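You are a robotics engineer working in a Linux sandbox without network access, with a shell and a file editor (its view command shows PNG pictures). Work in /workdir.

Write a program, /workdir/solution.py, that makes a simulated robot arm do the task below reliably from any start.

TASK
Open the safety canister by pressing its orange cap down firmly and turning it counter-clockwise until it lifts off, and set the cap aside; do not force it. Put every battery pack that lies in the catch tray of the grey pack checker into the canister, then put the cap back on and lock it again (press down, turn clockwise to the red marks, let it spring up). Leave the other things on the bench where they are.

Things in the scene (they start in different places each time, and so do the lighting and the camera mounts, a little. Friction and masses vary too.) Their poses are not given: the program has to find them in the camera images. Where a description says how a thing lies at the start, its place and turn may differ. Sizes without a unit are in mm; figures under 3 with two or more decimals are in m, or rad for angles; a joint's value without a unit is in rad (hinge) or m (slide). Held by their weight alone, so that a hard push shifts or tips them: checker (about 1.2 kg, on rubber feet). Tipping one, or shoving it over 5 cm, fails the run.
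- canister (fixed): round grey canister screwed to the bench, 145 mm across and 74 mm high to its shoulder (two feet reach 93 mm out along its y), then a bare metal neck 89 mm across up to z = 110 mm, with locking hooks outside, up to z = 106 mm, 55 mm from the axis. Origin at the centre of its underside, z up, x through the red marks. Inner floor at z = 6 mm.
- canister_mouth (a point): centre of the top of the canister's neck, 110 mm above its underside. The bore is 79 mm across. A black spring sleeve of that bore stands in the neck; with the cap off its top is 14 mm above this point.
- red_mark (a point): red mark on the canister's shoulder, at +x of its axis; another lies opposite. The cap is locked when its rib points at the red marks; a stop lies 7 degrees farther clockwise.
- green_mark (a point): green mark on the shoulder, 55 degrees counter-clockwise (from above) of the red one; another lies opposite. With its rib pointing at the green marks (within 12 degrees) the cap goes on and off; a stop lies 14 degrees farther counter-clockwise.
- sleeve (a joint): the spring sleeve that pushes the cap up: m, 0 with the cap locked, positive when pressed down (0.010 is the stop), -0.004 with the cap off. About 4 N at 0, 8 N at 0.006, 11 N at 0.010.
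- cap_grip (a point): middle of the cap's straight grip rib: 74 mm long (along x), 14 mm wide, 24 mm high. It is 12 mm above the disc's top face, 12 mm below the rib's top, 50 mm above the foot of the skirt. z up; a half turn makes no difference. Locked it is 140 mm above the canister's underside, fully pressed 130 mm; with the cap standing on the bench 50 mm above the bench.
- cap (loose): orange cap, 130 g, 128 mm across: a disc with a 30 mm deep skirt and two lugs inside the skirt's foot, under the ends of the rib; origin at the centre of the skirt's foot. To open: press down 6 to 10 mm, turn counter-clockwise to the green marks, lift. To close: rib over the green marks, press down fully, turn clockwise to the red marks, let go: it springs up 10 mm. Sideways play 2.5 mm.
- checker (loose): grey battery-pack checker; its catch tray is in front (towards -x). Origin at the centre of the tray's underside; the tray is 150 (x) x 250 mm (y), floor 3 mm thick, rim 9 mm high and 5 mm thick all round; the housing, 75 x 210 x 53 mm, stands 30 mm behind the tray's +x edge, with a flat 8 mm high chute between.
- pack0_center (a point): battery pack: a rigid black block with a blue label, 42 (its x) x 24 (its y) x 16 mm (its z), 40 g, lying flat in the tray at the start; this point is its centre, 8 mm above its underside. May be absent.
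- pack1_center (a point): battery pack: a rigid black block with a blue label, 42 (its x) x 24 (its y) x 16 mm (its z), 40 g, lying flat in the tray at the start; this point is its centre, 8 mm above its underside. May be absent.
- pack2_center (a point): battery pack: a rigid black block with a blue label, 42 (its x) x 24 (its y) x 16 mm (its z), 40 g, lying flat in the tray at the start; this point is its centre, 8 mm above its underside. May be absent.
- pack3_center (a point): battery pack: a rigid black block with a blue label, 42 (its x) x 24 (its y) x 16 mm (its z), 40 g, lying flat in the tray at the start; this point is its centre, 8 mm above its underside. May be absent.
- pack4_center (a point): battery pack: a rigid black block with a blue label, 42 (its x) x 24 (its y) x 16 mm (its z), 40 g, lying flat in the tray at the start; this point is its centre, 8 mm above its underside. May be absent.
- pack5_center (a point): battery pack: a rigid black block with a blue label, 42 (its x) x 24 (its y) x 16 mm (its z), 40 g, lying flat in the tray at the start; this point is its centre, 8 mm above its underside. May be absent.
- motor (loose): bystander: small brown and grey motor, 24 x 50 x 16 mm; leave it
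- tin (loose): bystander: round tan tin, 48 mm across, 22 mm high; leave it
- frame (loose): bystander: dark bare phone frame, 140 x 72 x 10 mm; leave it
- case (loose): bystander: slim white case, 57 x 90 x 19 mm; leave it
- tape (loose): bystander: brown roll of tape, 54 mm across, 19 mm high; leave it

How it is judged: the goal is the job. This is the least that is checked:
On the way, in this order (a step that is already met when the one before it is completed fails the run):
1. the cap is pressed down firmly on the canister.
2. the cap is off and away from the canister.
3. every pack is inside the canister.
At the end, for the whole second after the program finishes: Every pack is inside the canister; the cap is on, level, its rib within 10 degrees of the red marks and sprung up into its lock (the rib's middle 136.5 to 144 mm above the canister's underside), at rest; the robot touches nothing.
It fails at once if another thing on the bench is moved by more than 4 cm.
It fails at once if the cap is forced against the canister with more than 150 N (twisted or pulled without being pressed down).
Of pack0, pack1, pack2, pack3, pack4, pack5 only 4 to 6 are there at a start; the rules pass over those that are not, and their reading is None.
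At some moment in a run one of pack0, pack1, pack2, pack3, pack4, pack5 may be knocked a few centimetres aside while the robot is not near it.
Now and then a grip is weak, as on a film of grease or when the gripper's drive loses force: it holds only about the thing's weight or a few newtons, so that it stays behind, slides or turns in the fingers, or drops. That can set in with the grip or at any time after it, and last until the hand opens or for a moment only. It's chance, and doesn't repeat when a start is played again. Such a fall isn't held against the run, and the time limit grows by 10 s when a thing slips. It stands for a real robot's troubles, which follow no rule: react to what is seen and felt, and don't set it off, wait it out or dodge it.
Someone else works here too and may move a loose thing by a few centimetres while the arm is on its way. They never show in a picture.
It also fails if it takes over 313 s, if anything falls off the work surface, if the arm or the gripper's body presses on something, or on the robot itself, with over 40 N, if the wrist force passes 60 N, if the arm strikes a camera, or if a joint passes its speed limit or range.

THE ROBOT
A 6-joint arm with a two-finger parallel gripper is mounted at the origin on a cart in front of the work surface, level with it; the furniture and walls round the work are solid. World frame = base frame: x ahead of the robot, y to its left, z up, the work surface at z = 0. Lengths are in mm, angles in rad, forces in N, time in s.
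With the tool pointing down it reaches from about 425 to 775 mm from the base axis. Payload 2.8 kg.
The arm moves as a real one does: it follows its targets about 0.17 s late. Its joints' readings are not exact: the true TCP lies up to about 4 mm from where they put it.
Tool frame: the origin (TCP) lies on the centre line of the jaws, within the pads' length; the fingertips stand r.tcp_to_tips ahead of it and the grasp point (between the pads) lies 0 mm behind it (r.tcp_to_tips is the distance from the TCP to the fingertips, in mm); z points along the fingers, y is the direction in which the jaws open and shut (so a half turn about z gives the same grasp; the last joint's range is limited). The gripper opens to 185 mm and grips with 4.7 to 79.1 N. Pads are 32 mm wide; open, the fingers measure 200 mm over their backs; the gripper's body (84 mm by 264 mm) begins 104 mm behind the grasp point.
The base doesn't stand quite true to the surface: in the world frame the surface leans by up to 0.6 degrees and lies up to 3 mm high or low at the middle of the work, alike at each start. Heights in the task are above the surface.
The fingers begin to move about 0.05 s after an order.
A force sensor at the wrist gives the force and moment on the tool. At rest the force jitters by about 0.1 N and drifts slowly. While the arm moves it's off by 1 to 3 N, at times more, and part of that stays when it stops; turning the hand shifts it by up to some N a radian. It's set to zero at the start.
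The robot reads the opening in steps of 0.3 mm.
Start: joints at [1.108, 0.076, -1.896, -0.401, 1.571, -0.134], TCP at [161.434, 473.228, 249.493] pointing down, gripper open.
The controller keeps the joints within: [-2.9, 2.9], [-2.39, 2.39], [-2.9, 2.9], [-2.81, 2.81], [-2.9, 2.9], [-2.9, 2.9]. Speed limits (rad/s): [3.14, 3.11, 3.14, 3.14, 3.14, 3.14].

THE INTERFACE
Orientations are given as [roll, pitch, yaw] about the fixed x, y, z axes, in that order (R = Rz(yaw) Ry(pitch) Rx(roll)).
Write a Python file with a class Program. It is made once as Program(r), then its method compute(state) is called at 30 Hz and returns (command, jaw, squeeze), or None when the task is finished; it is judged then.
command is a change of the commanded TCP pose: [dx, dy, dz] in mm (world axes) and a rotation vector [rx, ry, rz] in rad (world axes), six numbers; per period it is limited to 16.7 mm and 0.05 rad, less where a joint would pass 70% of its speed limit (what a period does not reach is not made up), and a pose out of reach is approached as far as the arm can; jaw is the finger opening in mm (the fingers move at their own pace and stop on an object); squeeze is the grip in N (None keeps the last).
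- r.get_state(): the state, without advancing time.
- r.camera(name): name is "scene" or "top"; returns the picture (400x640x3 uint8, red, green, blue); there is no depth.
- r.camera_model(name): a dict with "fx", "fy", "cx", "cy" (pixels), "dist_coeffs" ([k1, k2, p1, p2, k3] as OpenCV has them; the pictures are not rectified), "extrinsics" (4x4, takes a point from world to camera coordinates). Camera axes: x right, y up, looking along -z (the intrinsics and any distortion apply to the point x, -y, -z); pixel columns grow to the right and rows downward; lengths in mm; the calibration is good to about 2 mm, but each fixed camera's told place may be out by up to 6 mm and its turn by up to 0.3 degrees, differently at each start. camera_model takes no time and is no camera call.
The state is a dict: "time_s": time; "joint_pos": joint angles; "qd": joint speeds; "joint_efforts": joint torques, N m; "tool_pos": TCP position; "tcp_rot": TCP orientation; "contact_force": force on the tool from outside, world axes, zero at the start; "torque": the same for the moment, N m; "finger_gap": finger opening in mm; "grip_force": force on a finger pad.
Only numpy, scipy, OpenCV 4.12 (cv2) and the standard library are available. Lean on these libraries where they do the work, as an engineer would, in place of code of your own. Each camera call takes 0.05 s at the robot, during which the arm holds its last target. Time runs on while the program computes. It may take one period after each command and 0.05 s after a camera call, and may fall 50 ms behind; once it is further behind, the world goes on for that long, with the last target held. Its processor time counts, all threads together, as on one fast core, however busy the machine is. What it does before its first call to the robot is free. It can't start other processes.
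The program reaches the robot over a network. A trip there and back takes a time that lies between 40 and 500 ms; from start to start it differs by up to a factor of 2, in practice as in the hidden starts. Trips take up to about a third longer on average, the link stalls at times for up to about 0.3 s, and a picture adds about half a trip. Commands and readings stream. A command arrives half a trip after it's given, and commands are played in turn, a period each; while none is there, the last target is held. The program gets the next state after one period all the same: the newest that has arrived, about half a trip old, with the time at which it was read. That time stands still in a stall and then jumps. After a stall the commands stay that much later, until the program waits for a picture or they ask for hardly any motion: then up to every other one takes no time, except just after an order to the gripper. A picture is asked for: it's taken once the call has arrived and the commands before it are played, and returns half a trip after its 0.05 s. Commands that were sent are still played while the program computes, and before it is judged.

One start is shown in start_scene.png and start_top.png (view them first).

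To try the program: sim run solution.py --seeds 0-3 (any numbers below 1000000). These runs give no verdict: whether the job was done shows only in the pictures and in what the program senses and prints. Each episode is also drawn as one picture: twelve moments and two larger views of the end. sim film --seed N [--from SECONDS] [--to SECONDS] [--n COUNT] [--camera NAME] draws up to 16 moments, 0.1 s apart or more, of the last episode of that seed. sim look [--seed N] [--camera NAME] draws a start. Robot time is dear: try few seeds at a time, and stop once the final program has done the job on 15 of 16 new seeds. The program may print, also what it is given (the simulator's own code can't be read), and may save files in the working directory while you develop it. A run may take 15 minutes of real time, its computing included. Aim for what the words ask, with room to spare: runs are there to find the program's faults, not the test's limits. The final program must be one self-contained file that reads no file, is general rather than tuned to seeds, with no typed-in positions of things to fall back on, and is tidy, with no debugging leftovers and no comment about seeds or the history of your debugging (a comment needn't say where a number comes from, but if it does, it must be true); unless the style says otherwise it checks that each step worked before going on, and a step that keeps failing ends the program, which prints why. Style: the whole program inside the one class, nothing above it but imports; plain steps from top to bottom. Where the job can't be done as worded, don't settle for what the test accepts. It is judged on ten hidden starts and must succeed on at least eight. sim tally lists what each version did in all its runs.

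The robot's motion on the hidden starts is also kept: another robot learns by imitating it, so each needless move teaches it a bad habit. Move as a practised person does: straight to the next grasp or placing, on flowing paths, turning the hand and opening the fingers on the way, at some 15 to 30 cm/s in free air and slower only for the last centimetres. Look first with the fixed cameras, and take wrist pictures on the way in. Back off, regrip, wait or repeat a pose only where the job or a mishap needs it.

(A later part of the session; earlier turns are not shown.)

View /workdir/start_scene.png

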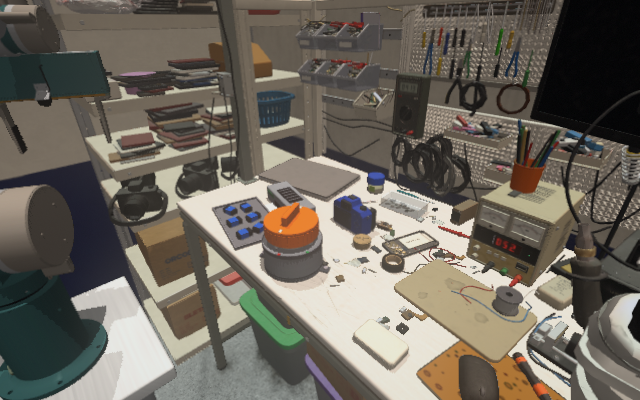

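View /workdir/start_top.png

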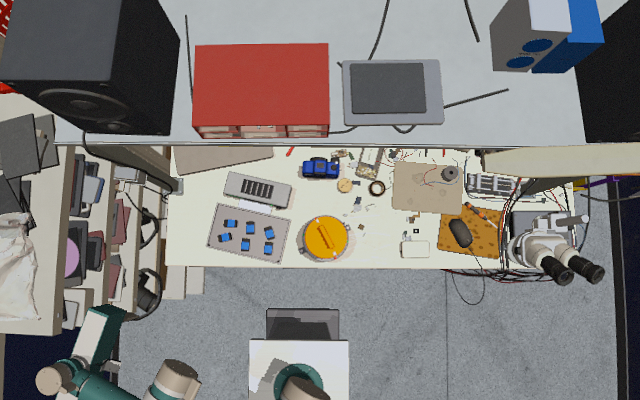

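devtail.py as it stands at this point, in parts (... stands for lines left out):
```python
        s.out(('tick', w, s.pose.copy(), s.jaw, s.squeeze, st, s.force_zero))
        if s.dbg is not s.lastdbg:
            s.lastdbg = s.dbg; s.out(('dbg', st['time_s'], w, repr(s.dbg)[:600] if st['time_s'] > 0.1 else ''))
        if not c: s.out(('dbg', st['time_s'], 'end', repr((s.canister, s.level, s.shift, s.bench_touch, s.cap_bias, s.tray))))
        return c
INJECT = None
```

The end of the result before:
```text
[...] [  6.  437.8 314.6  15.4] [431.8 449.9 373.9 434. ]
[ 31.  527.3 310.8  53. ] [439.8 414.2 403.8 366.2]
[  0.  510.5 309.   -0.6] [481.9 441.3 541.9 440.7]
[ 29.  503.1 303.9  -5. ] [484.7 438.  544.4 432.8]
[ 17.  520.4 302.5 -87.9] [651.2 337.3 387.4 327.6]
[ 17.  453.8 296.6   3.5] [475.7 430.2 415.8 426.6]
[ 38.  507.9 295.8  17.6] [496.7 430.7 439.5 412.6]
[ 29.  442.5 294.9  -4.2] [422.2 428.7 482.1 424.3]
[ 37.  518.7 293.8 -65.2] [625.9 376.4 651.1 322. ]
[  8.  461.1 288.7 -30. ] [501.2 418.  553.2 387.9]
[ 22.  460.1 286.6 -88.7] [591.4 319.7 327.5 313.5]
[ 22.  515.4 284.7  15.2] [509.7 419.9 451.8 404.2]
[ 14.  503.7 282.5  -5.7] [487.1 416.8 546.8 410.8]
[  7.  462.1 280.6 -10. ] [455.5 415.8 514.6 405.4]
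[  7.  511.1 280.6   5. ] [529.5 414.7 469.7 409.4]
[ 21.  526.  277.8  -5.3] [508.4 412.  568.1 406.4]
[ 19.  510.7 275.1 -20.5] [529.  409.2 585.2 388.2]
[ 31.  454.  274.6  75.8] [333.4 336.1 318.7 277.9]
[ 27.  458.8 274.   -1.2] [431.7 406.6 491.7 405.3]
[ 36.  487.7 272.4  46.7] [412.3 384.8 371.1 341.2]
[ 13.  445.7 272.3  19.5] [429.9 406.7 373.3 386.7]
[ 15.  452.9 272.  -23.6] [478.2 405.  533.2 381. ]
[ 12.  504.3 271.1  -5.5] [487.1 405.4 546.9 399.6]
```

```bash
cd /workdir; cp solution.py old1.py; python3 - <<'E'
old=open('old1.py').read()
vision=old[old.index("    # ------------------------------------------------------------------ cameras"):]
head='''import cv2
import numpy as np
from scipy import ndimage, optimize
from scipy.spatial.transform import Rotation


class Program:
    """Opens the canister, fills it with the packs from the tray and locks it again.

    The job is a generator (see job) that yields one target pose per control period.
    A pose is [x, y, z, yaw, tilt about x, tilt about y] of the hand, which points down when untilted.
    A cap's pose is [x, y, height of the skirt's foot, tilt about x, tilt about y].
    Lengths are in mm; the heights of things are above the bench.
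    """

    PERIOD = 1 / 30
    FAST = 280.0                # mm/s in free air
    ACCEL = 900.0               # mm/s^2
    TURN_ARM = 220.0            # mm of path that count as much as a radian of turn
    TRIES = 6

    CAP_RADIUS = 62.6           # of the orange outline as the cameras see it
    DISC_TOP = 38.0             # above the foot of the skirt
    RIB_WIDTH = 14.0
    LOCKED_FOOT = 90.0          # foot of the skirt with the cap locked,
    OPEN_FOOT = 94.0            # resting unlocked on the sleeve,
    PRESSED_FOOT = 80.0         # and pressed to the stop
    UNLOCK_TURN = np.radians(55)
    SLEEVE_TOP = 124.0
    INNER_FLOOR = 6.0
    PILE_LIMIT = 104.0          # a pile this high stays under the pressed cap
    FLAT, ON_SIDE, ON_END = (42.0, 24.0, 16.0), (42.0, 16.0, 24.0), (24.0, 16.0, 42.0)  # a pack's length, width, height

    HAND_REACH = 104.0          # from the TCP back to the gripper's body
    HAND_HALF = np.array([30.0, 132.0])  # half the footprint of that body
    HAND_PLATE = (23.5, 127.0, 222.0)    # its white top: half width, half length, height over the TCP
    # Keep-out zone for the gripper's body at the bench's left end: the rack, and the post with its cables.
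    RACK_Y = 502.0
    POST_OUTLINE = np.array([[690, 420], [650, 380], [625, 352], [603, 351], [595, 390], [578, 425], [536, 450]])

    CELL = 2.5
    MAP = np.stack(np.meshgrid(np.arange(330, 780, CELL), np.arange(-450, 450, CELL), indexing="ij"), -1)

    class Failure(Exception):
        """A step that cannot be completed."""

    class Mishap(Exception):
        """Something went wrong that a fresh look and another try can mend."""

    class Slip(Mishap):
        """The thing has left the fingers."""

    class WeakGrip(Mishap):
        """The fingers have lost their force before the thing has got far."""

    def __init__(self, r):
        self.r = r
        self.tips = float(r.tcp_to_tips)
        self.models = {name: r.camera_model(name) for name in ("top", "scene")}
        self.shift = {name: np.zeros(3) for name in self.models}  # each camera's world minus the robot's
        self.calibrated = False
        self.level = 0.0        # the bench's height in the robot's coordinates
        self.level_felt = False
        self.spot_level = 0.0   # how much higher it was felt where the cap was set down

        self.state = r.get_state()
        self.pose = np.r_[self.state["tool_pos"], self.state["tcp_rot"][2], 0, 0]  # as commanded
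        self.speed = 0.0
        self.jaw, self.squeeze = float(self.state["finger_gap"]), 12.0
        self.held = None        # width of the thing in the fingers
        self.force_zero = np.zeros(3)

        self.inside = 0
        self.pile, self.pile_yaw = self.INNER_FLOOR, 0.0
        self.failed_grasps = []
        self.steps = self.job()

    def compute(self, state):
        self.state = state
        try:
            target = next(self.steps)
        except StopIteration:
            return None
        except (self.Failure, self.Mishap) as why:
            print(f"Stopped: {why}.")
            return None
        move = target[:3] - self.pose[:3]
        turn = (self.attitude(target) * self.attitude(self.pose).inv()).as_rotvec()
        self.pose = target.copy()
        return [*move, *turn], self.jaw, self.squeeze

    # ------------------------------------------------------------------ the job

    def job(self):
        self.look_at_bench()
        yield from self.open_canister()
        yield from self.fill_canister()
        yield from self.close_canister()
        print(f"Done: {self.inside} packs in the canister, cap locked.")

    def look_at_bench(self):
        """Finds the canister, the packs and a place for the cap."""
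        top, scene = self.r.camera("top"), self.r.camera("scene")
        cap, match = self.fit_cap({"top": top}, self.spot_cap("top", top, self.LOCKED_FOOT))
        from_side, side_match = self.fit_cap({"scene": scene}, cap)
        if min(match, side_match) < 0.4:
            raise self.Failure("the cap is not to be seen")
        self.rib = self.rib_heading("top", top, cap)[0]
        self.red = self.red_heading(top, cap, self.rib)

        # Until the hand has been seen, each camera is trusted half.
        self.shift["top"][:2] = (cap - from_side)[:2] / 2
        self.shift["scene"] = -self.shift["top"]
        self.canister = (cap + from_side)[:2] / 2
        self.cap = np.r_[self.canister, cap[2:]]
        self.cap_bias, self.cap_match = np.zeros(2), 0.0

        self.scenery = self.blue_scenery(top)
        labels = self.label_centres(top)
        if len(labels) == 0:
            raise self.Failure("no packs are to be seen")
        self.tray = self.find_tray(top, np.median(labels, axis=0))
        labels = labels[self.in_tray(labels)]
        self.packs = [dict(self.fit_pack(top, label, np.delete(labels, i, 0), 3.0, [self.FLAT]), label=label.copy())
                      for i, label in enumerate(labels)]
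        self.total = len(self.packs)
        if not 4 <= self.total <= 6:
            raise self.Failure(f"{self.total} packs seen in the tray, where there should be 4 to 6")
        self.label_bias = np.zeros(2)
        slips = [slip for slip in (self.label_slip(scene, pack) for pack in self.packs) if slip is not None]
        if slips:
            self.label_bias = np.median(slips, axis=0)

        self.spot, room = self.free_spot(top)
        if room < -4:
            raise self.Failure("the bench has no room for the cap")

    def open_canister(self):
        for _ in range(self.TRIES):
            try:
                if self.cap_is_seated():
                    yield from self.reach_seated_cap(self.red + self.UNLOCK_TURN)
                    yield from self.press_and_turn(self.red + self.UNLOCK_TURN)
                else:
                    yield from self.grip_loose_cap()
                yield from self.set_cap_aside()
                return
            except self.Mishap as what:
                yield from self.let_go(what)
                yield from self.look_for_cap()
                if self.cap_is_aside():
                    return
        raise self.Failure("the cap would not come off")

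    def fill_canister(self):
        mishaps = 0
        while self.inside < self.total:
            if not self.packs:
                raise self.Failure(f"{self.total - self.inside} of the packs cannot be found")
            pack, grasp = self.choose_grasp()
            try:
                yield from self.pick_pack(pack, grasp)
                yield from self.put_pack(pack, grasp)
                self.inside += 1
                self.update_packs(self.r.camera("top"))
                if len(self.packs) != self.total - self.inside:
                    yield from self.look_for_packs()
            except self.Mishap as what:
                mishaps += 1
                if mishaps > 2 * self.TRIES:
                    raise self.Failure(f"the packs keep giving trouble: {what}")
                if not isinstance(what, self.Slip):
                    self.failed_grasps.append(grasp)
                near_mouth = self.held and np.linalg.norm(self.state["tool_pos"][:2] - self.canister) < 70
                yield from self.let_go(what)
                yield from self.look_for_packs()
                if near_mouth and len(self.packs) < self.total - self.inside:  # it has fallen in
                    self.inside += 1
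                    self.pile += pack["shape"][2]
            self.total = max(self.total, self.inside + sum(self.in_tray(p["xy"]) for p in self.packs))

    def close_canister(self):
        for _ in range(self.TRIES):
            try:
                if self.cap_is_seated():
                    yield from self.reach_seated_cap(self.red)
                else:
                    yield from self.grip_loose_cap()
                    if not (yield from self.line_up_cap()):
                        yield from self.set_cap_aside()
                        raise self.Mishap("the cap hung askew in the fingers")
                    yield from self.lower_cap()
                yield from self.press_and_turn(self.red)
                yield from self.let_cap_spring_up()
                return
            except self.Mishap as what:
                yield from self.let_go(what)
                yield from self.look_for_cap()
                if self.cap_is_locked():
                    return
        raise self.Failure("the cap would not lock")

    def let_go(self, mishap):
        """Reports a mishap and frees whatever is still in the fingers."""
        print(f"At {self.state['time_s']:.1f} s: {mishap}.")
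        self.held = None
        self.jaw = max(self.jaw, self.state["finger_gap"] + 5)
        yield from self.wait(0.1)

    # ------------------------------------------------------------------ handling the cap

    def on_disc(self, foot):
        """Height of the TCP with the fingertips on the disc of a cap whose foot is at the given height."""
        return self.level + foot + self.DISC_TOP + self.tips

    def cap_is_seated(self):
        return (np.linalg.norm(self.cap[:2] - self.canister) < 7 and self.cap[2] < self.OPEN_FOOT + 6
                and np.linalg.norm(self.cap[3:]) < 0.1)

    def cap_is_aside(self):
        return (np.linalg.norm(self.cap[:2] - self.canister) > 150 and self.cap[2] == 0
                and self.box_distance(self.cap[:2], *self.tray, [75, 125]) > 60)

    def cap_is_locked(self):
        return (self.cap_is_seated() and self.cap[2] > self.LOCKED_FOOT - 3
                and abs(self.half_turn(self.rib - self.red)) < np.radians(5))

    def reach_seated_cap(self, heading):
        """Puts the fingers astride the rib of the cap on the canister, ready to turn it to the heading."""
        yaw = self.nearest_yaw(self.rib, self.canister, self.half_turn(heading - self.rib))
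        height = self.on_disc(self.cap[2])
        yield from self.travel(self.route([*self.canister, height + 15, yaw, 0, 0], clear=height + 50), jaw=52)
        if not self.calibrated:
            yield from self.calibrate()
        self.force_zero = self.state["contact_force"].copy()
        yield from self.travel([(self.moved(xy=self.canister, z=height + 7), 60, 0)], end=25)
        self.jaw, self.squeeze = self.RIB_WIDTH + 1.5, 5.0  # fingertips that slid on the disc would drag the cap
        if not (yield from self.creep(self.on_disc(self.PRESSED_FOOT) - 8, 25, 5.5)):
            raise self.Mishap("the cap is not under the fingers")

    def calibrate(self):
        """Ties the cameras to the robot by a picture of the resting hand above the cap."""
        yield from self.settle()
        self.pose[:3] = self.state["tool_pos"]
        for _ in range(3):
            offset = self.hand_offset(self.r.camera("top"), self.r.get_state())
            if offset is not None:
                break
        else:
            raise self.Failure("the top camera does not show the hand")
        self.move_map(-offset)
        self.calibrated = True

    def move_map(self, offset):
        """Shifts all that the cameras have located, and will locate, in the robot's coordinates."""
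        for shift in self.shift.values():
            shift[:2] -= offset
        for xy in (self.canister, self.cap[:2], self.spot, self.tray[0]):
            xy += offset
        for pack in self.packs:
            pack["xy"] += offset
            pack["label"] += offset

    def press_and_turn(self, heading):
        """Presses the cap down and turns its rib to the heading, gripping anew if the rib twists in the fingers."""
        for _ in range(self.TRIES):
            try:
                yield from self.press_cap()
                yield from self.turn_cap(heading)
                return
            except self.WeakGrip as what:
                yield from self.let_go(what)
                self.jaw = 36
                self.cap = np.r_[self.canister, self.LOCKED_FOOT, 0, 0]
                yield from self.reach_seated_cap(heading)
        raise self.Failure("the cap would not turn")

    def press_cap(self):
        """Presses the cap to its stop with the fingertips and grips the rib."""
        stop = self.on_disc(self.PRESSED_FOOT)
        self.jaw = self.RIB_WIDTH + 1  # so that the fingertips settle on the disc
        if not (yield from self.creep(stop - 10, 10, 18)):
            raise self.Mishap("the cap's stop was not felt")
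        self.stop_height = self.state["tool_pos"][2]
        yield self.moved(z=self.stop_height + 1.2)
        if self.stop_height > stop + (2.5 if self.level_felt else 8):
            raise self.Mishap("the cap will not go fully down")
        if not self.level_felt:
            self.level, self.level_felt = self.stop_height - stop, True
        self.jaw, self.squeeze = 0, 45.0
        yield from self.wait(0.2)
        if abs(self.state["finger_gap"] - self.RIB_WIDTH) > 3:
            raise self.Mishap("the rib is not in the fingers")
        self.held = self.RIB_WIDTH

    def turn_cap(self, heading):
        """Turns the pressed cap about the canister's axis, giving way to force."""
        angle = self.half_turn(heading - self.pose[3])
        share = np.linspace(0, 1, int((0.3 + abs(angle)) / self.PERIOD) + 1)
        torque_zero = self.state["torque"][2]
        for step in np.r_[np.diff(share * share * (3 - 2 * share)) * angle, np.zeros(6)]:
            force = self.force()
            if abs(self.state["torque"][2] - torque_zero) > 1.5 or np.linalg.norm(force) > 45:
                raise self.Mishap("the cap resists turning")
            spread = self.state["finger_gap"] - self.RIB_WIDTH
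            if spread > 2.5:
                self.rib = self.state["tcp_rot"][2] - np.sign(angle) * spread / 32  # the pads are 32 mm wide
                raise self.WeakGrip("the rib twisted in the fingers")
            side = np.linalg.norm(force[:2])
            xy = self.canister + (self.pose[:2] - self.canister) @ self.axes(step)
            xy += force[:2] / max(side, 1) * 0.015 * np.clip(side - 8, 0, 15)
            too_high = self.state["tool_pos"][2] > self.stop_height + 1.2
            z = self.pose[2] + 0.01 * np.clip(force[2] - 15, 0, 10) - 0.06 * too_high
            yield self.moved(xy=xy, z=z, yaw=self.pose[3] + step)
        yield from self.arrive(5.0)
        self.squeeze = 20.0

    def set_cap_aside(self):
        """Lifts the gripped cap, carries it to the free spot and lets go when it stands."""
        bearing = np.arctan2(self.spot[1], self.spot[0])
        yaws = [yaw for yaw in self.pose[3] + np.radians(np.arange(-100, 101, 5)) if abs(yaw - bearing) < 2.55]
        yaw = max(yaws, key=lambda y: min(self.hand_room_on_way(self.pose, self.spot, y), 25) - abs(y - self.pose[3]))
        rest = self.on_disc(0)
        legs = self.route([*self.spot, rest + 22, yaw, 0, 0], clear=self.on_disc(self.SLEEVE_TOP + 24), rounding=22)
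        legs.append((np.r_[self.spot, rest + 5, yaw, 0, 0], 50, 0))
        regrip = None
        if self.pose[2] < self.on_disc(self.OPEN_FOOT + 2) and np.linalg.norm(self.pose[:2] - self.canister) < 10:
            legs.insert(0, (self.moved(z=self.on_disc(self.OPEN_FOOT + 10)), 60, 0))  # gently past the hooks
            regrip = self.moved(z=self.on_disc(self.OPEN_FOOT) + 1)
        yield from self.carry(legs, regrip, end=10, limit=25)
        if not (yield from self.creep(rest - 8, 10, 2.5)):
            raise self.Mishap("the bench was not felt under the cap")
        touch = self.state["tool_pos"].copy()
        yield self.moved(z=touch[2] + 1.5)
        self.held, self.jaw = None, self.RIB_WIDTH + 3
        self.cap, self.rib = np.r_[touch[:2], 0, 0, 0], yaw
        self.spot_level = np.clip(touch[2] - rest, -2.5, 2.5)
        self.remember_cap(self.r.camera("scene"))
        yield from self.wait(0.07)

    def remember_cap(self, scene):
        """Notes how the scene camera sees the cap standing on the bench, to tell later if it has been moved."""
        seen, self.cap_match = self.fit_cap({"scene": scene}, self.cap)
        self.cap_bias = seen[:2] - self.cap[:2]
        if np.linalg.norm(self.cap_bias) > 8:
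            self.cap_bias, self.cap_match = np.zeros(2), 0.0
        self.dbg = self.cap_bias, self.cap_match

    def grip_loose_cap(self):
        """Grips the rib of the cap where it stands or leans, after a last look on the way down."""
        for _ in range(self.TRIES):
            flat = self.cap[2] == 0
            self.hang = self.DISC_TOP + self.tips + (1.0 if flat else 5.0)  # of the skirt's foot under the TCP
            axis = np.r_[Rotation.from_rotvec([*self.cap[3:], 0]).apply([0, 0, 1]), 0, 0, 0]
            foot = self.cap[:3] + [0, 0, self.level + self.spot_level]
            grip = np.r_[foot, self.nearest_yaw(self.rib, self.cap[:2]), self.cap[3:]] + axis * self.hang
            if self.hand_room(grip[:2], grip[3]) < 0:
                raise self.Failure("the cap lies where the hand cannot get at it")
            yield from self.travel(self.route(grip + axis * 55), jaw=48)
            sure = flat and self.cap_match > 0.35
            if not sure or (yield from self.cap_is_still_there()):
                break
        self.force_zero = self.state["contact_force"].copy()
        yield from self.travel([(grip + axis * (12 if sure else 30), 150, 0), (grip, 40 if sure else 22, 0)], limit=10)
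        yield from self.close_on([self.RIB_WIDTH], 20.0)

    def cap_is_still_there(self):
        """Checks the cap's place with the scene camera and finds it again if it has been moved."""
        scene = self.r.camera("scene")
        seen, match = self.fit_cap({"scene": scene}, self.cap)
        self.dbg = seen[:2] - self.cap_bias - self.cap[:2], match
        if match > 0.6 * self.cap_match and np.linalg.norm(seen[:2] - self.cap_bias - self.cap[:2]) < 5:
            return True
        print(f"At {self.state['time_s']:.1f} s: the cap has been moved.")
        seen, match = self.fit_cap({"scene": scene}, self.spot_cap("scene", scene, 0, self.cap))
        rib, contrast = self.rib_heading("scene", scene, seen)
        if match > 0.7 and contrast > 0.2 and abs(self.half_turn(rib - self.rib)) < 0.8:
            self.cap[:2], self.rib = seen[:2] - self.cap_bias, rib
        else:
            yield from self.look_for_cap()
        return False

    def line_up_cap(self):
        """Carries the cap over the neck and moves it onto the axis by sight; false if it hangs askew."""
        yaw = self.nearest_yaw(self.red + self.UNLOCK_TURN, self.canister, -self.UNLOCK_TURN)
        over = [*self.canister, self.level + self.SLEEVE_TOP + 14 + self.hang, yaw, 0, 0]
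        yield from self.carry(self.route(over, clear=max(over[2] + 8, self.pose[2] + 25), rounding=30), self.pose)
        yield from self.settle()
        self.force_zero = self.state["contact_force"].copy()
        pictures = {name: self.r.camera(name) for name in ("scene", "top")}
        tcp = self.r.get_state()["tool_pos"]
        expected = np.r_[tcp[:2], tcp[2] - self.level - self.hang, 0, 0]
        seen, match = self.fit_cap({"scene": pictures["scene"]}, expected)
        free, _ = self.fit_cap(pictures, seen, free=True)
        self.dbg = expected, seen - expected, match, free - expected, _
        yield from self.watch(25)
        if (match < 0.5 or np.linalg.norm(seen[:2] - tcp[:2]) > 12
                or np.linalg.norm(free[3:]) > np.radians(4) or abs(free[2] - expected[2]) > 3):
            return False
        # Across the rib the fingers centre the cap, so what is seen there is the map's error.
        across = self.axes(yaw)[1]
        target = self.pose[:2] + self.canister - seen[:2]
        self.move_map(across * ((tcp[:2] - seen[:2]) @ across))
        yield from self.travel([(self.moved(xy=target, z=self.level + self.hang + self.SLEEVE_TOP + 6), 40, 0)], end=30)
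        return True

    def lower_cap(self):
        """Lowers the lined-up cap past the hooks onto the sleeve; if it catches, it goes back to the bench."""
        try:
            yield from self.travel([(self.moved(z=self.level + self.hang + self.OPEN_FOOT + 3), 35, 0)], end=25, limit=12)
        except self.Slip:
            raise
        except self.Mishap:
            yield from self.set_cap_aside()
            raise
        yield from self.creep(self.level + self.hang + self.OPEN_FOOT - 7, 25, 14)

    def let_cap_spring_up(self):
        """Rises with the cap, lets go, and checks that it has come up into its lock."""
        self.held, self.jaw = None, self.RIB_WIDTH + 3
        up = self.on_disc(self.LOCKED_FOOT)
        yield from self.travel([(self.moved(z=up + 2), 40, 0), (self.moved(z=up + 75), 200, 0)], limit=35)
        yield from self.settle()
        scene = self.r.camera("scene")
        fits = [self.fit_cap({"scene": scene}, [*self.canister, z])[0] for z in (self.LOCKED_FOOT, self.LOCKED_FOOT - 7)]
        self.cap = min(fits, key=lambda cap: np.linalg.norm(cap[:2] - self.canister))
        self.rib = self.rib_heading("scene", scene, self.cap)[0]
        self.dbg = fits, np.degrees(self.half_turn(self.rib - self.red))
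        if not self.cap_is_locked():
            raise self.Mishap("the cap does not look locked")

    def look_for_cap(self):
        """Moves the hand out of the way and finds the cap, however it lies."""
        rough = self.spot_cap("top", self.r.camera("top"), 45, self.state["tool_pos"])[:2]
        ring = np.array([[0, 0], [70, 0], [-70, 0], [0, 70], [0, -70]])
        yield from self.clear_view(np.vstack([rough + ring, self.state["tool_pos"][:2] + ring]), ("top", "scene"))
        pictures = {name: self.r.camera(name) for name in ("top", "scene")}
        fits = []
        for foot in (0, 30, 60, self.LOCKED_FOOT, self.SLEEVE_TOP):
            guess, _ = self.fit_cap({"top": pictures["top"]}, self.spot_cap("top", pictures["top"], foot))
            fits.append(self.fit_cap(pictures, guess, free=True))
            if fits[-1][1] > 0.85:
                break
        self.cap, match = max(fits, key=lambda fit: fit[1])
        self.rib, contrast = self.rib_heading("top", pictures["top"], self.cap)
        self.dbg = fits, contrast
        if match < 0.4:
            raise self.Failure("the cap cannot be found")
        if contrast < 0.12 or np.linalg.norm(self.cap[3:]) > np.radians(45):
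            raise self.Failure("the cap lies so that its rib cannot be gripped")
        if self.cap[2] < 4 and np.linalg.norm(self.cap[3:]) < 0.06:  # flat on the bench
            self.cap, _ = self.fit_cap({"top": pictures["top"]}, [*self.cap[:2], 0])
            self.remember_cap(pictures["scene"])

    # ------------------------------------------------------------------ handling the packs

    def in_tray(self, points):
        return self.box_distance(points, *self.tray, [75, 125]) < 0

    def housing_distance(self, points):
        centre, yaw = self.tray
        return self.box_distance(points, centre + 142.5 * self.axes(yaw)[0], yaw, [37.5, 105])

    def choose_grasp(self):
        """The pack to take next and how: with room for the fingers and the hand, and little turning."""
        options = []
        for pack in self.packs:
            length, width, _ = pack["shape"]
            cramped = self.hand_room(pack["xy"], pack["yaw"]) < 35
            for skew in (0, -0.28, 0.28) if cramped else (0,):  # the closing fingers turn the pack by this much
                options += [self.rate_grasp(pack, 0, skew, slide, spare) for slide in (0, -7, 7) for spare in (8, 5)]
            options += [self.rate_grasp(pack, 1, 0, 0, spare) for spare in (8, 5)]
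        return max(options, key=lambda option: option[0])[1:]

    def rate_grasp(self, pack, lengthwise, skew, slide, spare):
        """Score, pack and grasp for fingers slid along the pack, with spare room on either side of it."""
        length, width, height = pack["shape"]
        span = length if lengthwise else width
        yaw = self.nearest_yaw(pack["yaw"] + lengthwise * np.pi / 2 + skew, pack["xy"])
        xy = pack["xy"] + slide * self.axes(yaw)[0]
        half_opening = span / 2 + spare + 18 * abs(skew)
        outline = [[a, side * b] for a in (-16, -8, 0, 8, 16) for side in (1, -1)
                   for b in (span / 2 + 1, half_opening, half_opening + 7.5)]
        fingers = xy + np.array(outline) @ self.axes(yaw)

        rooms = [self.box_distance(fingers, p["xy"], p["yaw"], np.array(p["shape"][:2]) / 2).min()
                 for p in self.packs if p is not pack]
        rooms.append(np.linalg.norm(fingers - self.canister, axis=1).min() - (56 if pack["ground"] > 60 else 74))
        if pack["ground"] < 30:
            rooms.append(self.housing_distance(fingers).min())
            rooms.append(np.linalg.norm(fingers - self.cap[:2], axis=1).min() - 64)
        on_rim = np.abs(self.box_distance(fingers, *self.tray, [72.5, 122.5])).min() < 5.5
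        hand_room = min(self.hand_room_on_way(self.pose, xy, yaw),
                        self.hand_room_on_way(self.moved(xy=self.canister, yaw=yaw), xy, yaw))
        failures = sum(np.linalg.norm(g["xy"] - xy) < 4 and abs(self.half_turn(g["yaw"] - yaw)) < 0.15
                       for g in self.failed_grasps)
        score = (2 * min(*rooms, spare - 1, 5) + min(hand_room - 22, 0) - 3 * failures
                 - 4 * lengthwise - on_rim - 6 * abs(skew) - 0.15 * abs(slide) + 0.1 * spare
                 - 0.5 * abs(yaw - self.pose[3]) - 0.003 * np.linalg.norm(xy - self.canister))
        tips = max(pack["ground"] + max(height - 20, 5.5), 12.0 * on_rim)
        return score, pack, {"xy": xy, "yaw": yaw, "slide": slide, "tips": tips, "span": span,
                             "opening": 2 * half_opening, "room": min(rooms), "hand_room": hand_room}

    def pick_pack(self, pack, grasp):
        """Flies to the pack, makes sure on the way down that it still lies there, and grips it."""
        if grasp["hand_room"] < 0:
            raise self.Failure("a pack lies where the hand cannot get at it")
        floor = self.level + self.tips
        top = pack["ground"] + pack["shape"][2]
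        yield from self.travel(self.route([*grasp["xy"], floor + top + 34, grasp["yaw"], 0, 0]), jaw=grasp["opening"])
        slip = self.label_slip(self.r.camera("scene"), pack)
        confirmed = slip is not None and np.linalg.norm(slip) < 1.6
        self.dbg = slip, grasp, pack["shape"], pack["ground"]
        if slip is not None and not confirmed and not pack["fresh"]:
            raise self.Mishap("a pack has been moved")

        self.force_zero = self.state["contact_force"].copy()
        speed = 55 if confirmed and grasp["room"] > 3 else 20
        try:
            yield from self.travel([(self.moved(z=floor + top + (4 if confirmed or not pack["fresh"] else 18)), 150, 0),
                                    (self.moved(z=floor + grasp["tips"]), speed, 0)], limit=7)
        except self.Mishap:
            if not pack["fresh"] and self.pose[2] > floor + top - 5:
                raise  # otherwise the fingers may well be astride the pack, on whatever it lies on
        yield from self.close_on([16.0, 24.0, 42.0], 12.0)
        if self.held != grasp["span"] and self.held < 30:
            pack["shape"] = self.FLAT if self.held == 24 else self.ON_SIDE
        self.packs = [p for p in self.packs if p is not pack]

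    def put_pack(self, pack, grasp):
        """Carries the pack into the canister and lets go just above the pile."""
        span, height, yaw = self.held, pack["shape"][2], grasp["yaw"]
        hang = self.tips + grasp["tips"] - pack["ground"]  # of its underside below the TCP
        xy = self.canister + grasp["slide"] * self.axes(yaw)[0]
        pile = self.pile + height
        if span == 16 and self.inside and pile + 16 * (self.total - self.inside - 1) > self.PILE_LIMIT:
            yaw = self.nearest_yaw(self.pile_yaw, self.canister)  # too tall: let it tip off beside the pile
            xy, pile = self.canister + 14.5 * self.axes(yaw)[1], self.pile
        lowest = self.SLEEVE_TOP + 9 - self.HAND_REACH
        release = np.r_[xy, self.level + max(self.pile + 3 + hang, lowest), yaw, 0, 0]
        legs = self.route(release, clear=self.level + self.SLEEVE_TOP + hang + 36, rounding=32)
        legs[-1:] = [(release + [0, 0, 14, 0, 0, 0], 170 if span < 30 else 80, 0), (release, 50, 0)]
        try:
            yield from self.carry(legs, self.pose, limit=12)
            yield from self.arrive(2.5)
        except self.Mishap as what:
            here = self.state["tool_pos"]
            underside = here[2] - hang - self.level
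            if np.linalg.norm(here[:2] - xy) > 10 or underside > self.SLEEVE_TOP - 20:
                raise
            print(f"At {self.state['time_s']:.1f} s, inside the canister: {what}.")
            if not isinstance(what, self.Slip):
                pile = max(pile, underside + height)
        self.held, self.jaw = None, span + (7 if span == 24 else 4.5)
        self.pile, self.pile_yaw = pile, yaw
        yield from self.wait(0.1)

    def update_packs(self, picture):
        """Brings the list of packs up to date wherever the hand does not hide the bench."""
        labels = self.label_centres(picture)
        packs = [p for p in self.packs if self.hand_hides("top", self.pose, p["label"][None], 27)[0]]
        for i in np.flatnonzero(~self.hand_hides("top", self.pose, labels, 24)):
            known = [p for p in self.packs if np.linalg.norm(p["label"] - labels[i]) < 2]
            pack = known[0] if known else self.stray_pack(picture, labels[i], np.delete(labels, i, 0))
            if pack and all(np.linalg.norm(pack["xy"] - p["xy"]) > 10 for p in packs):
                packs.append(pack)
        for pack in packs:
            pack["fresh"] = False
        self.packs = packs

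    def stray_pack(self, picture, label, others):
        """The pack, on whatever it lies, that goes with a label in a new place; None if there is none."""
        eye = self.eye("top")

        def at(z):
            return label + (eye[:2] - label) * (z - 18) / (eye[2] - 18)

        if np.linalg.norm(at(self.SLEEVE_TOP) - self.canister) < 42:  # seen through the mouth
            return None
        if np.linalg.norm(at(90) - self.canister) < 73:
            ground = 74.0
        elif self.housing_distance(at(69)) < 0:
            ground = 53.0
        elif np.linalg.norm(at(54) - self.cap[:2]) < 62:
            ground = self.DISC_TOP
        else:
            ground = 3.0 if self.in_tray(label) else 0.0
        pack = self.fit_pack(picture, at(ground + 15), others, ground, [self.FLAT, self.ON_SIDE, self.ON_END])
        return dict(pack, label=label.copy()) if pack["misfit"] < 80 else None

    def look_for_packs(self):
        """Moves the hand out of the way and finds the tray and every pack outside the canister anew."""
        centre, yaw = self.tray
        tray = centre + np.array([[60, 110], [60, -110], [-60, 110], [-60, -110], [0, 0]]) @ self.axes(yaw)
        ring = np.array([[90, 0], [-90, 0], [0, 90], [0, -90], [65, 65], [-65, 65]])
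        here = self.state["tool_pos"][:2]
        areas = [np.vstack([tray, here + ring / 2]), np.vstack([tray, self.canister + ring]), self.canister + 2 * ring]
        for area in areas:
            yield from self.clear_view(area, ("top",))
            picture = self.r.camera("top")
            if not self.hand_hides("top", self.pose, tray, 10).any():
                self.tray = self.find_tray(picture, centre)
            self.update_packs(picture)
            if len(self.packs) >= self.total - self.inside:
                break
        for pack in self.packs:
            pack["fresh"] = True

    # ------------------------------------------------------------------ room for the hand

    def nearest_yaw(self, heading, xy, then=0.0):
        """The hand's yaw for a heading, least turned but with the last joint in range, also after a further turn."""
        bearing = np.arctan2(xy[1], xy[0])
        yaws = bearing + self.half_turn(heading - bearing) + np.array([0, np.pi, -np.pi])
        usable = [y for y in yaws if max(abs(y - bearing), abs(y + then - bearing)) < 2.55]
        return min(usable, key=lambda y: abs(y - self.pose[3]))

    def hand_room(self, xy, yaw):
        """Distance between the gripper's body, over one point or many, and the keep-out zone."""
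        rack = self.RACK_Y - xy[..., 1] - np.abs(self.axes(yaw)[:, 1]) @ self.HAND_HALF
        post = self.box_distance(xy[..., None, :] - self.POST_OUTLINE, 0, yaw, self.HAND_HALF).min(-1)
        return np.minimum(rack, post)

    def hand_room_on_way(self, start, xy, yaw):
        """The least such distance on the straight, turning way from a pose."""
        if max(start[1], xy[1]) < 170:
            return 50.0
        return min(self.hand_room(start[:2] + u * (xy - start[:2]), start[3] + u * (yaw - start[3]))
                   for u in (0.3, 0.55, 0.75, 0.9, 1.0))

    def hand_hides(self, name, pose, points, margin):
        """Which points on the bench the gripper or the forearm would hide from a camera."""
        eye = self.eye(name)

        def at(height):
            return points + (eye[:2] - points) * min((pose[2] + height) / eye[2], 1)

        hidden = np.linalg.norm(at(0) - pose[:2], axis=1) < 30 + margin
        for height in (self.HAND_REACH, 160, self.HAND_PLATE[2]):
            hidden |= self.box_distance(at(height), pose[:2], pose[3], self.HAND_HALF) < margin
        forearm = [np.linalg.norm(pose[:2]) / 2, 0]
        for height in (260, 360):
            hidden |= self.box_distance(at(height), pose[:2] / 2, np.arctan2(pose[1], pose[0]), forearm) < 45 + margin
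        return hidden

    def clear_view(self, points, cameras):
        """Moves the hand, by the shortest way, to where it does not hide the points from the cameras."""
        height = self.on_disc(self.SLEEVE_TOP + 12)
        poses = [np.r_[450 * self.axes(bearing)[0], height, yaw, 0, 0]
                 for bearing in np.radians(np.arange(-36, 50, 3))
                 for yaw in (self.pose[3], self.nearest_yaw(np.pi / 2, self.axes(bearing)[0]))
                 if abs(yaw - bearing) < 2.55]

        def cost(pose):
            hidden = sum(self.hand_hides(name, pose, points, 35).sum() * (1000 if name == "top" else 150) for name in cameras)
            cramped = 1000 * max(20 - self.hand_room_on_way(self.pose, pose[:2], pose[3]), 0)
            return hidden + cramped + np.linalg.norm(pose[:2] - self.pose[:2]) + 60 * abs(pose[3] - self.pose[3])

        yield from self.travel(self.route(min(poses, key=cost), clear=height), limit=35)
        yield from self.settle()

    # ------------------------------------------------------------------ motion

    @staticmethod
    def attitude(pose):
        return Rotation.from_rotvec([pose[4], pose[5], 0]) * Rotation.from_euler("z", pose[3])

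    def moved(self, xy=None, z=None, yaw=None):
        """The commanded pose with some of its parts replaced."""
        pose = self.pose.copy()
        for part, value in ((slice(0, 2), xy), (2, z), (3, yaw)):
            if value is not None:
                pose[part] = value
        return pose

    def force(self):
        return self.state["contact_force"] - self.force_zero

    def route(self, goal, clear=None, rounding=35):
        """Legs (pose, speed, rounding of the corner) that go up, across and down to the goal.

        Without a height to cross at, the empty fingers clear the canister and the cap where they are in the way.
        """
        goal, here = np.array(goal, float), self.pose
        if np.linalg.norm(goal[:2] - here[:2]) < 6:
            return [(goal, self.FAST, 0)]
        line = np.linspace(here[:2], goal[:2], 25)
        if clear is None:
            tops = [30.0]
            if np.linalg.norm(line - self.canister, axis=1).min() < 110:
                tops.append(self.SLEEVE_TOP)
            if np.linalg.norm(line - self.cap[:2], axis=1).min() < 110:
                tops.append(self.cap[2] + 62)
            clear = self.level + self.tips + max(tops) + 35
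        start, end = here.copy(), goal.copy()
        start[2], end[2] = max(clear, here[2]), max(clear, goal[2])

        def corner(pose):
            return rounding if np.linalg.norm(pose[:2] - self.canister) < 200 else 70

        legs = []
        if start[2] > here[2] + 1:
            in_bore = np.linalg.norm(here[:2] - self.canister) < 30
            legs.append((start, 190 if in_bore else self.FAST, corner(here)))
        if np.linalg.norm(line, axis=1).min() < 410:  # swing round the base
            middle = (start + end) / 2
            middle[:2] *= 480 / np.linalg.norm(middle[:2])
            legs.append((middle, self.FAST, 200))
        if end[2] > goal[2] + 1:
            legs.append((end, self.FAST, corner(goal)))
        return legs + [(goal, self.FAST, 0)]

    def trajectory(self, legs, end):
        """One pose a period along the legs, with rounded corners and limited acceleration, ending at a speed."""
        weights = np.array([1, 1, 1, self.TURN_ARM, self.TURN_ARM, self.TURN_ARM])
        corners = [self.pose * weights] + [leg[0] * weights for leg in legs]
        points, speeds = [corners[0]], [self.speed]
        u = np.linspace(0, 1, 25)[:, None]
        for i, (_, speed, rounding) in enumerate(legs, 1):
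            corner, curve = corners[i], corners[i][None]
            if rounding and i < len(legs):
                back, ahead = points[-1] - corner, corners[i + 1] - corner
                entry = corner + back * min(rounding / (np.linalg.norm(back) + 1e-6), 1)
                leave = corner + ahead * min(rounding / (np.linalg.norm(ahead) + 1e-6), 0.6 if legs[i][2] else 1)
                curve = (1 - u) ** 2 * entry + 2 * u * (1 - u) * corner + u ** 2 * leave
            straight = np.linspace(points[-1], curve[0], 3 + int(np.linalg.norm(curve[0] - points[-1]) / 2))
            for point in np.vstack([straight, curve]):
                if np.linalg.norm(point - points[-1]) > 0.05:
                    points.append(point)
                    speeds.append(speed)
        if len(points) < 3:
            return [legs[-1][0]]

        points, speeds = np.array(points), np.array(speeds, float)
        chords = np.diff(points, axis=0)
        lengths = np.linalg.norm(chords, axis=1)
        bend = np.linalg.norm(np.diff(chords / lengths[:, None], axis=0), axis=1) / (lengths[1:] + lengths[:-1]) * 2
        speeds[1:-1] = np.minimum(speeds[1:-1], np.sqrt(1.5 * self.ACCEL / (bend + 1e-9)))
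        speeds[-1] = end
        for i in range(len(lengths)):
            speeds[i + 1] = min(speeds[i + 1], np.sqrt(speeds[i] ** 2 + 2 * self.ACCEL * lengths[i]))
        for i in reversed(range(len(lengths))):
            speeds[i] = min(speeds[i], np.sqrt(speeds[i + 1] ** 2 + 2 * self.ACCEL * lengths[i]))
        times = np.r_[0, np.cumsum(2 * lengths / (speeds[1:] + speeds[:-1]))]
        ticks = np.linspace(0, times[-1], int(np.ceil(times[-1] / self.PERIOD)) + 1)[1:]
        return np.column_stack([np.interp(ticks, times, column) for column in points.T]) / weights

    def travel(self, legs, end=0.0, limit=25.0, jaw=None, regrip_below=None):
        """Follows the legs, watching force and grip. The opening jaw is taken once clear of the starting place."""
        start, poses = self.pose.copy(), self.trajectory(legs, end)
        self.speed = 0.0
        for i, pose in enumerate(poses):
            yield from self.watch(limit)
            if regrip_below is not None and self.state["tool_pos"][2] > regrip_below:
                regrip_below = None
            if regrip_below is not None and self.state["grip_force"] < 0.55 * self.squeeze:
                raise self.WeakGrip("the grip is weak")
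            if jaw is not None and (np.linalg.norm(pose[:2] - start[:2]) > 40 or i > 0.7 * len(poses)):
                self.jaw = jaw
            yield pose
        self.speed = end

    def carry(self, legs, regrip, **options):
        """Travels with a thing just gripped; if the grip gives way at once, takes it again at the regrip pose."""
        width, squeeze = self.held, self.squeeze
        for _ in range(self.TRIES):
            try:
                yield from self.travel(legs, regrip_below=None if regrip is None else regrip[2] + 5, **options)
                return
            except self.WeakGrip as what:
                yield from self.let_go(what)
                self.jaw = width + 12
                yield from self.travel([(regrip, 70, 0)], limit=20)
                yield from self.close_on([width], squeeze)
                legs = [leg for i, leg in enumerate(legs) if i or leg[0][2] > regrip[2]]
        raise self.Mishap("the grip stays weak")

    def watch(self, limit):
        """Raises a Mishap if the held thing is gone or, after easing off, if the hand has met something."""
        if self.held and self.state["finger_gap"] < self.held - 5:
            raise self.Slip("the load slipped out of the fingers")
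        force = self.force()
        if abs(force[2]) > limit or np.linalg.norm(force) > limit + 10:
            away = 1.5 * force / np.linalg.norm(force)
            back = np.clip(self.state["tool_pos"] + away - self.pose[:3], -28, 28)
            for _ in range(3):
                yield self.pose + np.r_[back / 3, 0, 0, 0]
            raise self.Mishap("the hand met something")

    def creep(self, lowest, speed, force):
        """Goes straight down until the upward force is reached (true) or the lowest height (false)."""
        self.speed = 0.0
        for _ in range(200):
            if self.force()[2] > force:
                return True
            if self.pose[2] < lowest:
                break
            lead = self.state["tool_pos"][2] - self.pose[2]  # grows when the link stalls
            yield self.moved(z=self.pose[2] - speed * self.PERIOD * (lead < 1.5 + 0.35 * max(speed, 15)))
        return False

    def close_on(self, widths, squeeze):
        """Shuts the fingers once the hand is there and checks that they hold a thing of one of the widths."""
        yield from self.arrive(3.0)
        opening = self.state["finger_gap"]
        self.jaw, self.squeeze = 0, squeeze
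        for _ in range(30):
            before = self.state["finger_gap"]
            yield self.pose
            gap = self.state["finger_gap"]
            if self.state["grip_force"] > 0.7 * squeeze and abs(gap - before) < 0.5:
                break
        width = min(widths, key=lambda w: abs(w - gap))
        if abs(gap - width) > 3.5:
            self.jaw = opening
            raise self.Mishap(f"the fingers closed to {gap:.0f} mm")
        self.held = width

    def wait(self, seconds):
        for _ in range(round(seconds / self.PERIOD)):
            yield self.pose

    def arrive(self, tolerance):
        """Waits until the arm has caught up with its target."""
        for _ in range(45):
            lag = abs(self.half_turn(self.state["tcp_rot"][2] - self.pose[3]))
            if np.linalg.norm(self.state["tool_pos"] - self.pose[:3]) < tolerance and lag < 0.03:
                return
            yield self.pose

    def settle(self):
        """Waits until the arm is at rest."""
        yield from self.arrive(3.0)
        for _ in range(15):
            if np.abs(self.state["qd"]).max() < 0.012:
                return
            yield self.pose

'''
s=vision
def rep(a,b):
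    global s
    assert s.count(a)==1,(s.count(a),a)
    s=s.replace(a,b)
rep('''    CELL = 2.5
    MAP = np.stack(np.meshgrid(np.arange(330, 780, CELL), np.arange(-450, 450, CELL), indexing="ij"), -1)

''','')
rep("        return np.r_[(turn @ [np.mean(sides), np.mean(ends), 0])[:2], 0]","        return (turn @ [np.mean(sides), np.mean(ends), 0])[:2]")
rep("< 4 and abs(ends[0] - ends[1]) < 7","< 5 and abs(ends[0] - ends[1]) < 8")
a=s.index("    def label_centres");b=s.index("    def fit_pack(")
s=s[:a]+'''    def blue_scenery(self, picture):
        """Where on the map there are blue things too bulky to be packs, with a margin."""
        view = self.plan_view("top", picture, 18)
        bluish = view[..., 2] - view[..., 0] > 0.3 * view[..., 2] + 5
        _, parts, stats, _ = cv2.connectedComponentsWithStats(bluish.astype(np.uint8))
        return ndimage.binary_dilation(bluish & (stats[parts, cv2.CC_STAT_AREA] * self.CELL ** 2 > 2500), iterations=12)

    def label_centres(self, picture):
        """Centres of the labels in the top picture; a patch the size of several labels is split up."""
        mask = self.blue(self.plan_view("top", picture, 18)) & ~self.scenery
        count, parts = cv2.connectedComponents(mask.astype(np.uint8), connectivity=4)
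        centres = []
        for part in range(1, count):
            cells = self.MAP[parts == part].astype(np.float32)
            area = len(cells) * self.CELL ** 2
            if area > 940:
                rule = (cv2.TERM_CRITERIA_MAX_ITER, 20, 0)
                centres += list(cv2.kmeans(cells, max(round(area / 640), 2), None, rule, 3, cv2.KMEANS_PP_CENTERS)[2])
            elif area > (200 if not self.calibrated else 50):  # a pack on end shows only a sliver
                centres.append(cells.mean(0))
        return np.array(centres, float).reshape(-1, 2)

    def find_tray(self, picture, near):
        """Centre and heading of the tray."""
        allowed = np.linalg.norm(self.MAP - near, axis=-1) < 100
        return self.find_outline(self.plan_view("top", picture, 7), np.array([74.0, 124.0]), allowed,
                                 np.radians(np.arange(-40, 41, 4)))[:2]

'''+s[b:]
rep('''others, ground):
        """Fits a block to the dark patch round a label; None if no pack of any lie explains it."""''','''others, ground, shapes):
        """Fits a block, in the best of the shapes, to the dark patch round a label in the top picture."""''')
rep("for shape in self.PACK_SHAPES:","for shape in shapes:")
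rep('''        self.dbg = [round(f[0].cost) for f in fits]
        if fit.cost > 45:
            return None
''','''        self.dbg = [round(f[0].cost) for f in fits], label
''')
rep('''"shape": shape, "ground": ground}''','''"shape": shape,
                "ground": ground, "misfit": fit.cost, "fresh": False}''')
rep("def label_slip(self, picture, pack, packs):","def label_slip(self, picture, pack):")
rep("for p in sorted(packs,","for p in sorted(self.packs,")
rep("        self.dbg2 = least / np.sum(expected[inner, inner] ** 2)\n","")
rep('''def free_spot(self, picture, canister, tray):
        """A place for the cap: clear bench within reach, away from the canister but not far."""
''','''def free_spot(self, picture):
        """A place for the cap, on clear bench within reach and not far from the canister, and the room round it."""
        canister = self.canister
''')
rep("centre, yaw = tray\n","centre, yaw = self.tray\n")
rep("(np.abs(self.MAP[..., 1]) < 372)","(self.MAP[..., 1] > -370) & (self.hand_room(self.MAP, 0.9) > 25)")
rep("        self.dbg = case, things, bench\n","")
open('solution.py','w').write(head+s)
E
cat > off.py <<'E'
from u import *
import time
from solution import Program
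np.set_printoptions(precision=1,suppress=True,linewidth=200)
class R:
    tcp_to_tips=11.
    def __init__(s,d):s.d=d
    def camera_model(s,n):return s.d[n+'_m']
    def get_state(s):return s.d['state']
    def camera(s,n):return s.d[n]
if __name__=='__main__':
  for k,d in enumerate(load()):
    t=time.time();p=Program(R(d));p.look_at_bench();t=time.time()-t
    sp,room=p.free_spot(d['top']);p.cap=np.r_[sp,0,0,0];p.pose=np.r_[sp,50,p.half_turn(p.red)+.96,0,0];o=[];tt=0
    while p.packs:
        t0=time.time();a,g=p.choose_grasp();tt=max(tt,time.time()-t0);p.packs=[q for q in p.packs if q is not a];p.pose=np.r_[p.canister,50,g['yaw'],0,0]
        o.append('%d/%d/%d%s%s%s'%(g['room'],g['hand_room'],g['opening'],' L' if g['span']>30 else '',' s%d'%g['slide'] if g['slide'] else '',' rim' if g['tips']>10 else ''))
    print(k,'%.2f %.2f'%(t,tt),sp,'%d'%room,o)
E
OMP_NUM_THREADS=1 python3 off.py; sed -i 's/s.bench_touch/s.spot_level/' devtail.py
```

```text
0 0.77 0.04 [447.5 -92.5] 20 ['36/50/40', '36/152/40 rim', '20/26/50', '68/32/50']
1 0.46 0.02 [492.5 367.5] 21 ['26/25/40', '45/50/40', '111/50/40 rim', '43/73/40 rim']
2 0.64 0.02 [ 530.  -247.5] 8 ['5/50/40', '28/50/40', '84/50/40', '26/95/40', '59/65/40 rim']
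3 0.56 0.01 [ 445. -230.] 15 ['28/50/40', '8/50/40', '43/50/40', '62/107/40']
4 0.57 0.02 [517.5 -27.5] 13 ['11/137/40', '26/118/40', '39/50/40 rim', '70/22/50 s-7']
5 0.62 0.02 [ 427.5 -242.5] 13 ['28/50/40', '25/50/40', '11/50/40', '25/50/40', '15/52/40', '112/64/40']
6 0.73 0.04 [ 507.5 -262.5] 20 ['34/50/40', '18/109/40', '21/52/40', '18/44/40', '48/53/40', '131/126/40 rim']
7 0.62 0.02 [ 450. -220.] 21 ['12/50/40', '22/90/40', '30/50/40', '17/62/40', '9/35/40', '117/49/40']
8 0.57 0.04 [465.   -2.5] 14 ['14/122/40', '15/29/40', '16/31/40', '89/41/40 rim', '3/50/34', '55/50/40 rim']
9 0.60 0.03 [475.  -52.5] 20 ['6/50/40', '25/50/40', '14/50/40', '12/50/40', '15/73/40', '108/151/40 rim']
10 0.64 0.03 [437.5  52.5] 16 ['20/162/40', '39/74/40', '45/100/40 rim', '62/17/58 L']
11 0.65 0.01 [ 457.5 -262.5] 22 ['21/50/40', '19/50/40', '21/50/40', '61/50/40', '68/125/40 rim']
12 0.63 0.02 [ 447.5 -217.5] 16 ['29/50/40', '22/150/40', '20/106/40', '48/50/40', '52/40/40']
13 0.49 0.03 [ 450.  -232.5] 20 ['30/50/40', '37/50/40', '34/142/40', '26/95/40', '57/30/40']
14 0.69 0.05 [ 445. -190.] 20 ['19/137/40', '15/50/40', '43/78/40', '17/34/40', '56/50/40 rim', '118/75/40 rim']
15 0.67 0.03 [ 445. -235.] 20 ['16/80/40', '18/135/40', '30/50/40', '42/46/40', '92/50/40 rim', '124/62/40 rim']
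16 0.61 0.02 [ 460. -235.] 20 ['27/50/40', '23/105/40', '43/86/40', '93/39/40']
17 0.59 0.03 [ 460.  -207.5] 21 ['18/50/40', '17/50/40', '21/53/40', '28/63/40', '69/157/40', '39/22/40 s-7']
18 0.52 0.01 [ 447.5 -185. ] 19 ['18/50/40', '32/98/40', '44/66/40', '50/50/40 rim']
19 0.60 0.02 [ 512.5 -247.5] 18 ['13/50/40', '47/56/40', '17/85/40', '63/33/50']
20 0.69 0.02 [ 442.5 -170. ] 20 ['29/116/40', '29/50/40', '95/131/40', '44/25/50']
21 0.53 0.04 [ 452.5 -160. ] 20 ['15/86/40', '58/134/40', '12/21/40', '27/17/58 L rim', '58/13/50 s-7']
22 0.55 0.03 [ 455. -210.] 21 ['5/33/40', '27/50/40', '30/50/40', '28/114/40', '30/92/40', '56/39/40']
23 0.61 0.01 [547.5 -20. ] 10 ['14/50/40', '31/56/40', '14/50/40', '61/90/40']
24 0.51 0.02 [457.5 370. ] 20 ['11/50/40', '38/50/40', '13/50/40', '34/50/40', '40/99/40']
25 0.58 0.02 [ 505. -255.] 17 ['8/50/40', '29/50/40', '27/96/40 rim', '74/40/50']
26 0.59 0.02 [490. 370.] 18 ['13/50/40', '40/50/40', '29/30/40', '28/115/40 rim']
27 0.52 0.03 [ 452.5 -202.5] 20 ['15/50/40', '20/50/40', '23/31/40', '26/45/40', '32/62/40', '109/132/40']
28 0.56 0.02 [ 510.  -257.5] 20 ['30/50/40', '22/134/40', '7/119/40 s-7', '53/33/40']
29 0.55 0.03 [ 460. -180.] 20 ['26/50/40', '24/147/40', '22/59/40', '47/68/40 rim', '71/30/50']
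30 0.59 0.01 [447.5 -55. ] 20 ['16/50/40', '17/50/40', '22/50/40', '44/50/40', '47/64/40 rim']
31 0.57 0.02 [485.  30.] 20 ['17/128/40', '33/47/40', '43/100/40', '114/80/40 rim']
32 0.53 0.03 [ 497.5 -260. ] 21 ['28/75/40', '15/96/40', '42/95/40', '30/66/40', '92/40/50']
33 0.57 0.01 [ 500.  -272.5] 20 ['19/50/40', '21/50/40', '15/50/40', '46/108/40', '114/50/40 rim']
34 0.59 0.03 [500.  347.5] 20 ['11/50/40', '13/114/40', '29/63/40', '20/50/40', '113/50/40 rim']
35 0.79 0.02 [ 445. -230.] 20 ['17/50/40', '27/50/40', '21/167/40', '55/59/40', '122/103/40 rim']
36 0.56 0.02 [ 460. -230.] 20 ['24/50/40', '23/75/40', '46/106/40', '123/173/40 rim']
37 0.60 0.02 [472.5 -40. ] 20 ['32/50/40', '24/64/40', '41/77/40', '45/51/58 L']
38 0.56 0.02 [ 455.  -157.5] 21 ['17/50/40', '17/76/40', '35/50/40', '49/47/40', '69/43/40']
39 0.62 0.04 [ 462.5 -260. ] 28 ['6/114/40', '20/76/40', '38/101/40', '103/50/40', '17/44/40', '48/23/58 L']
```

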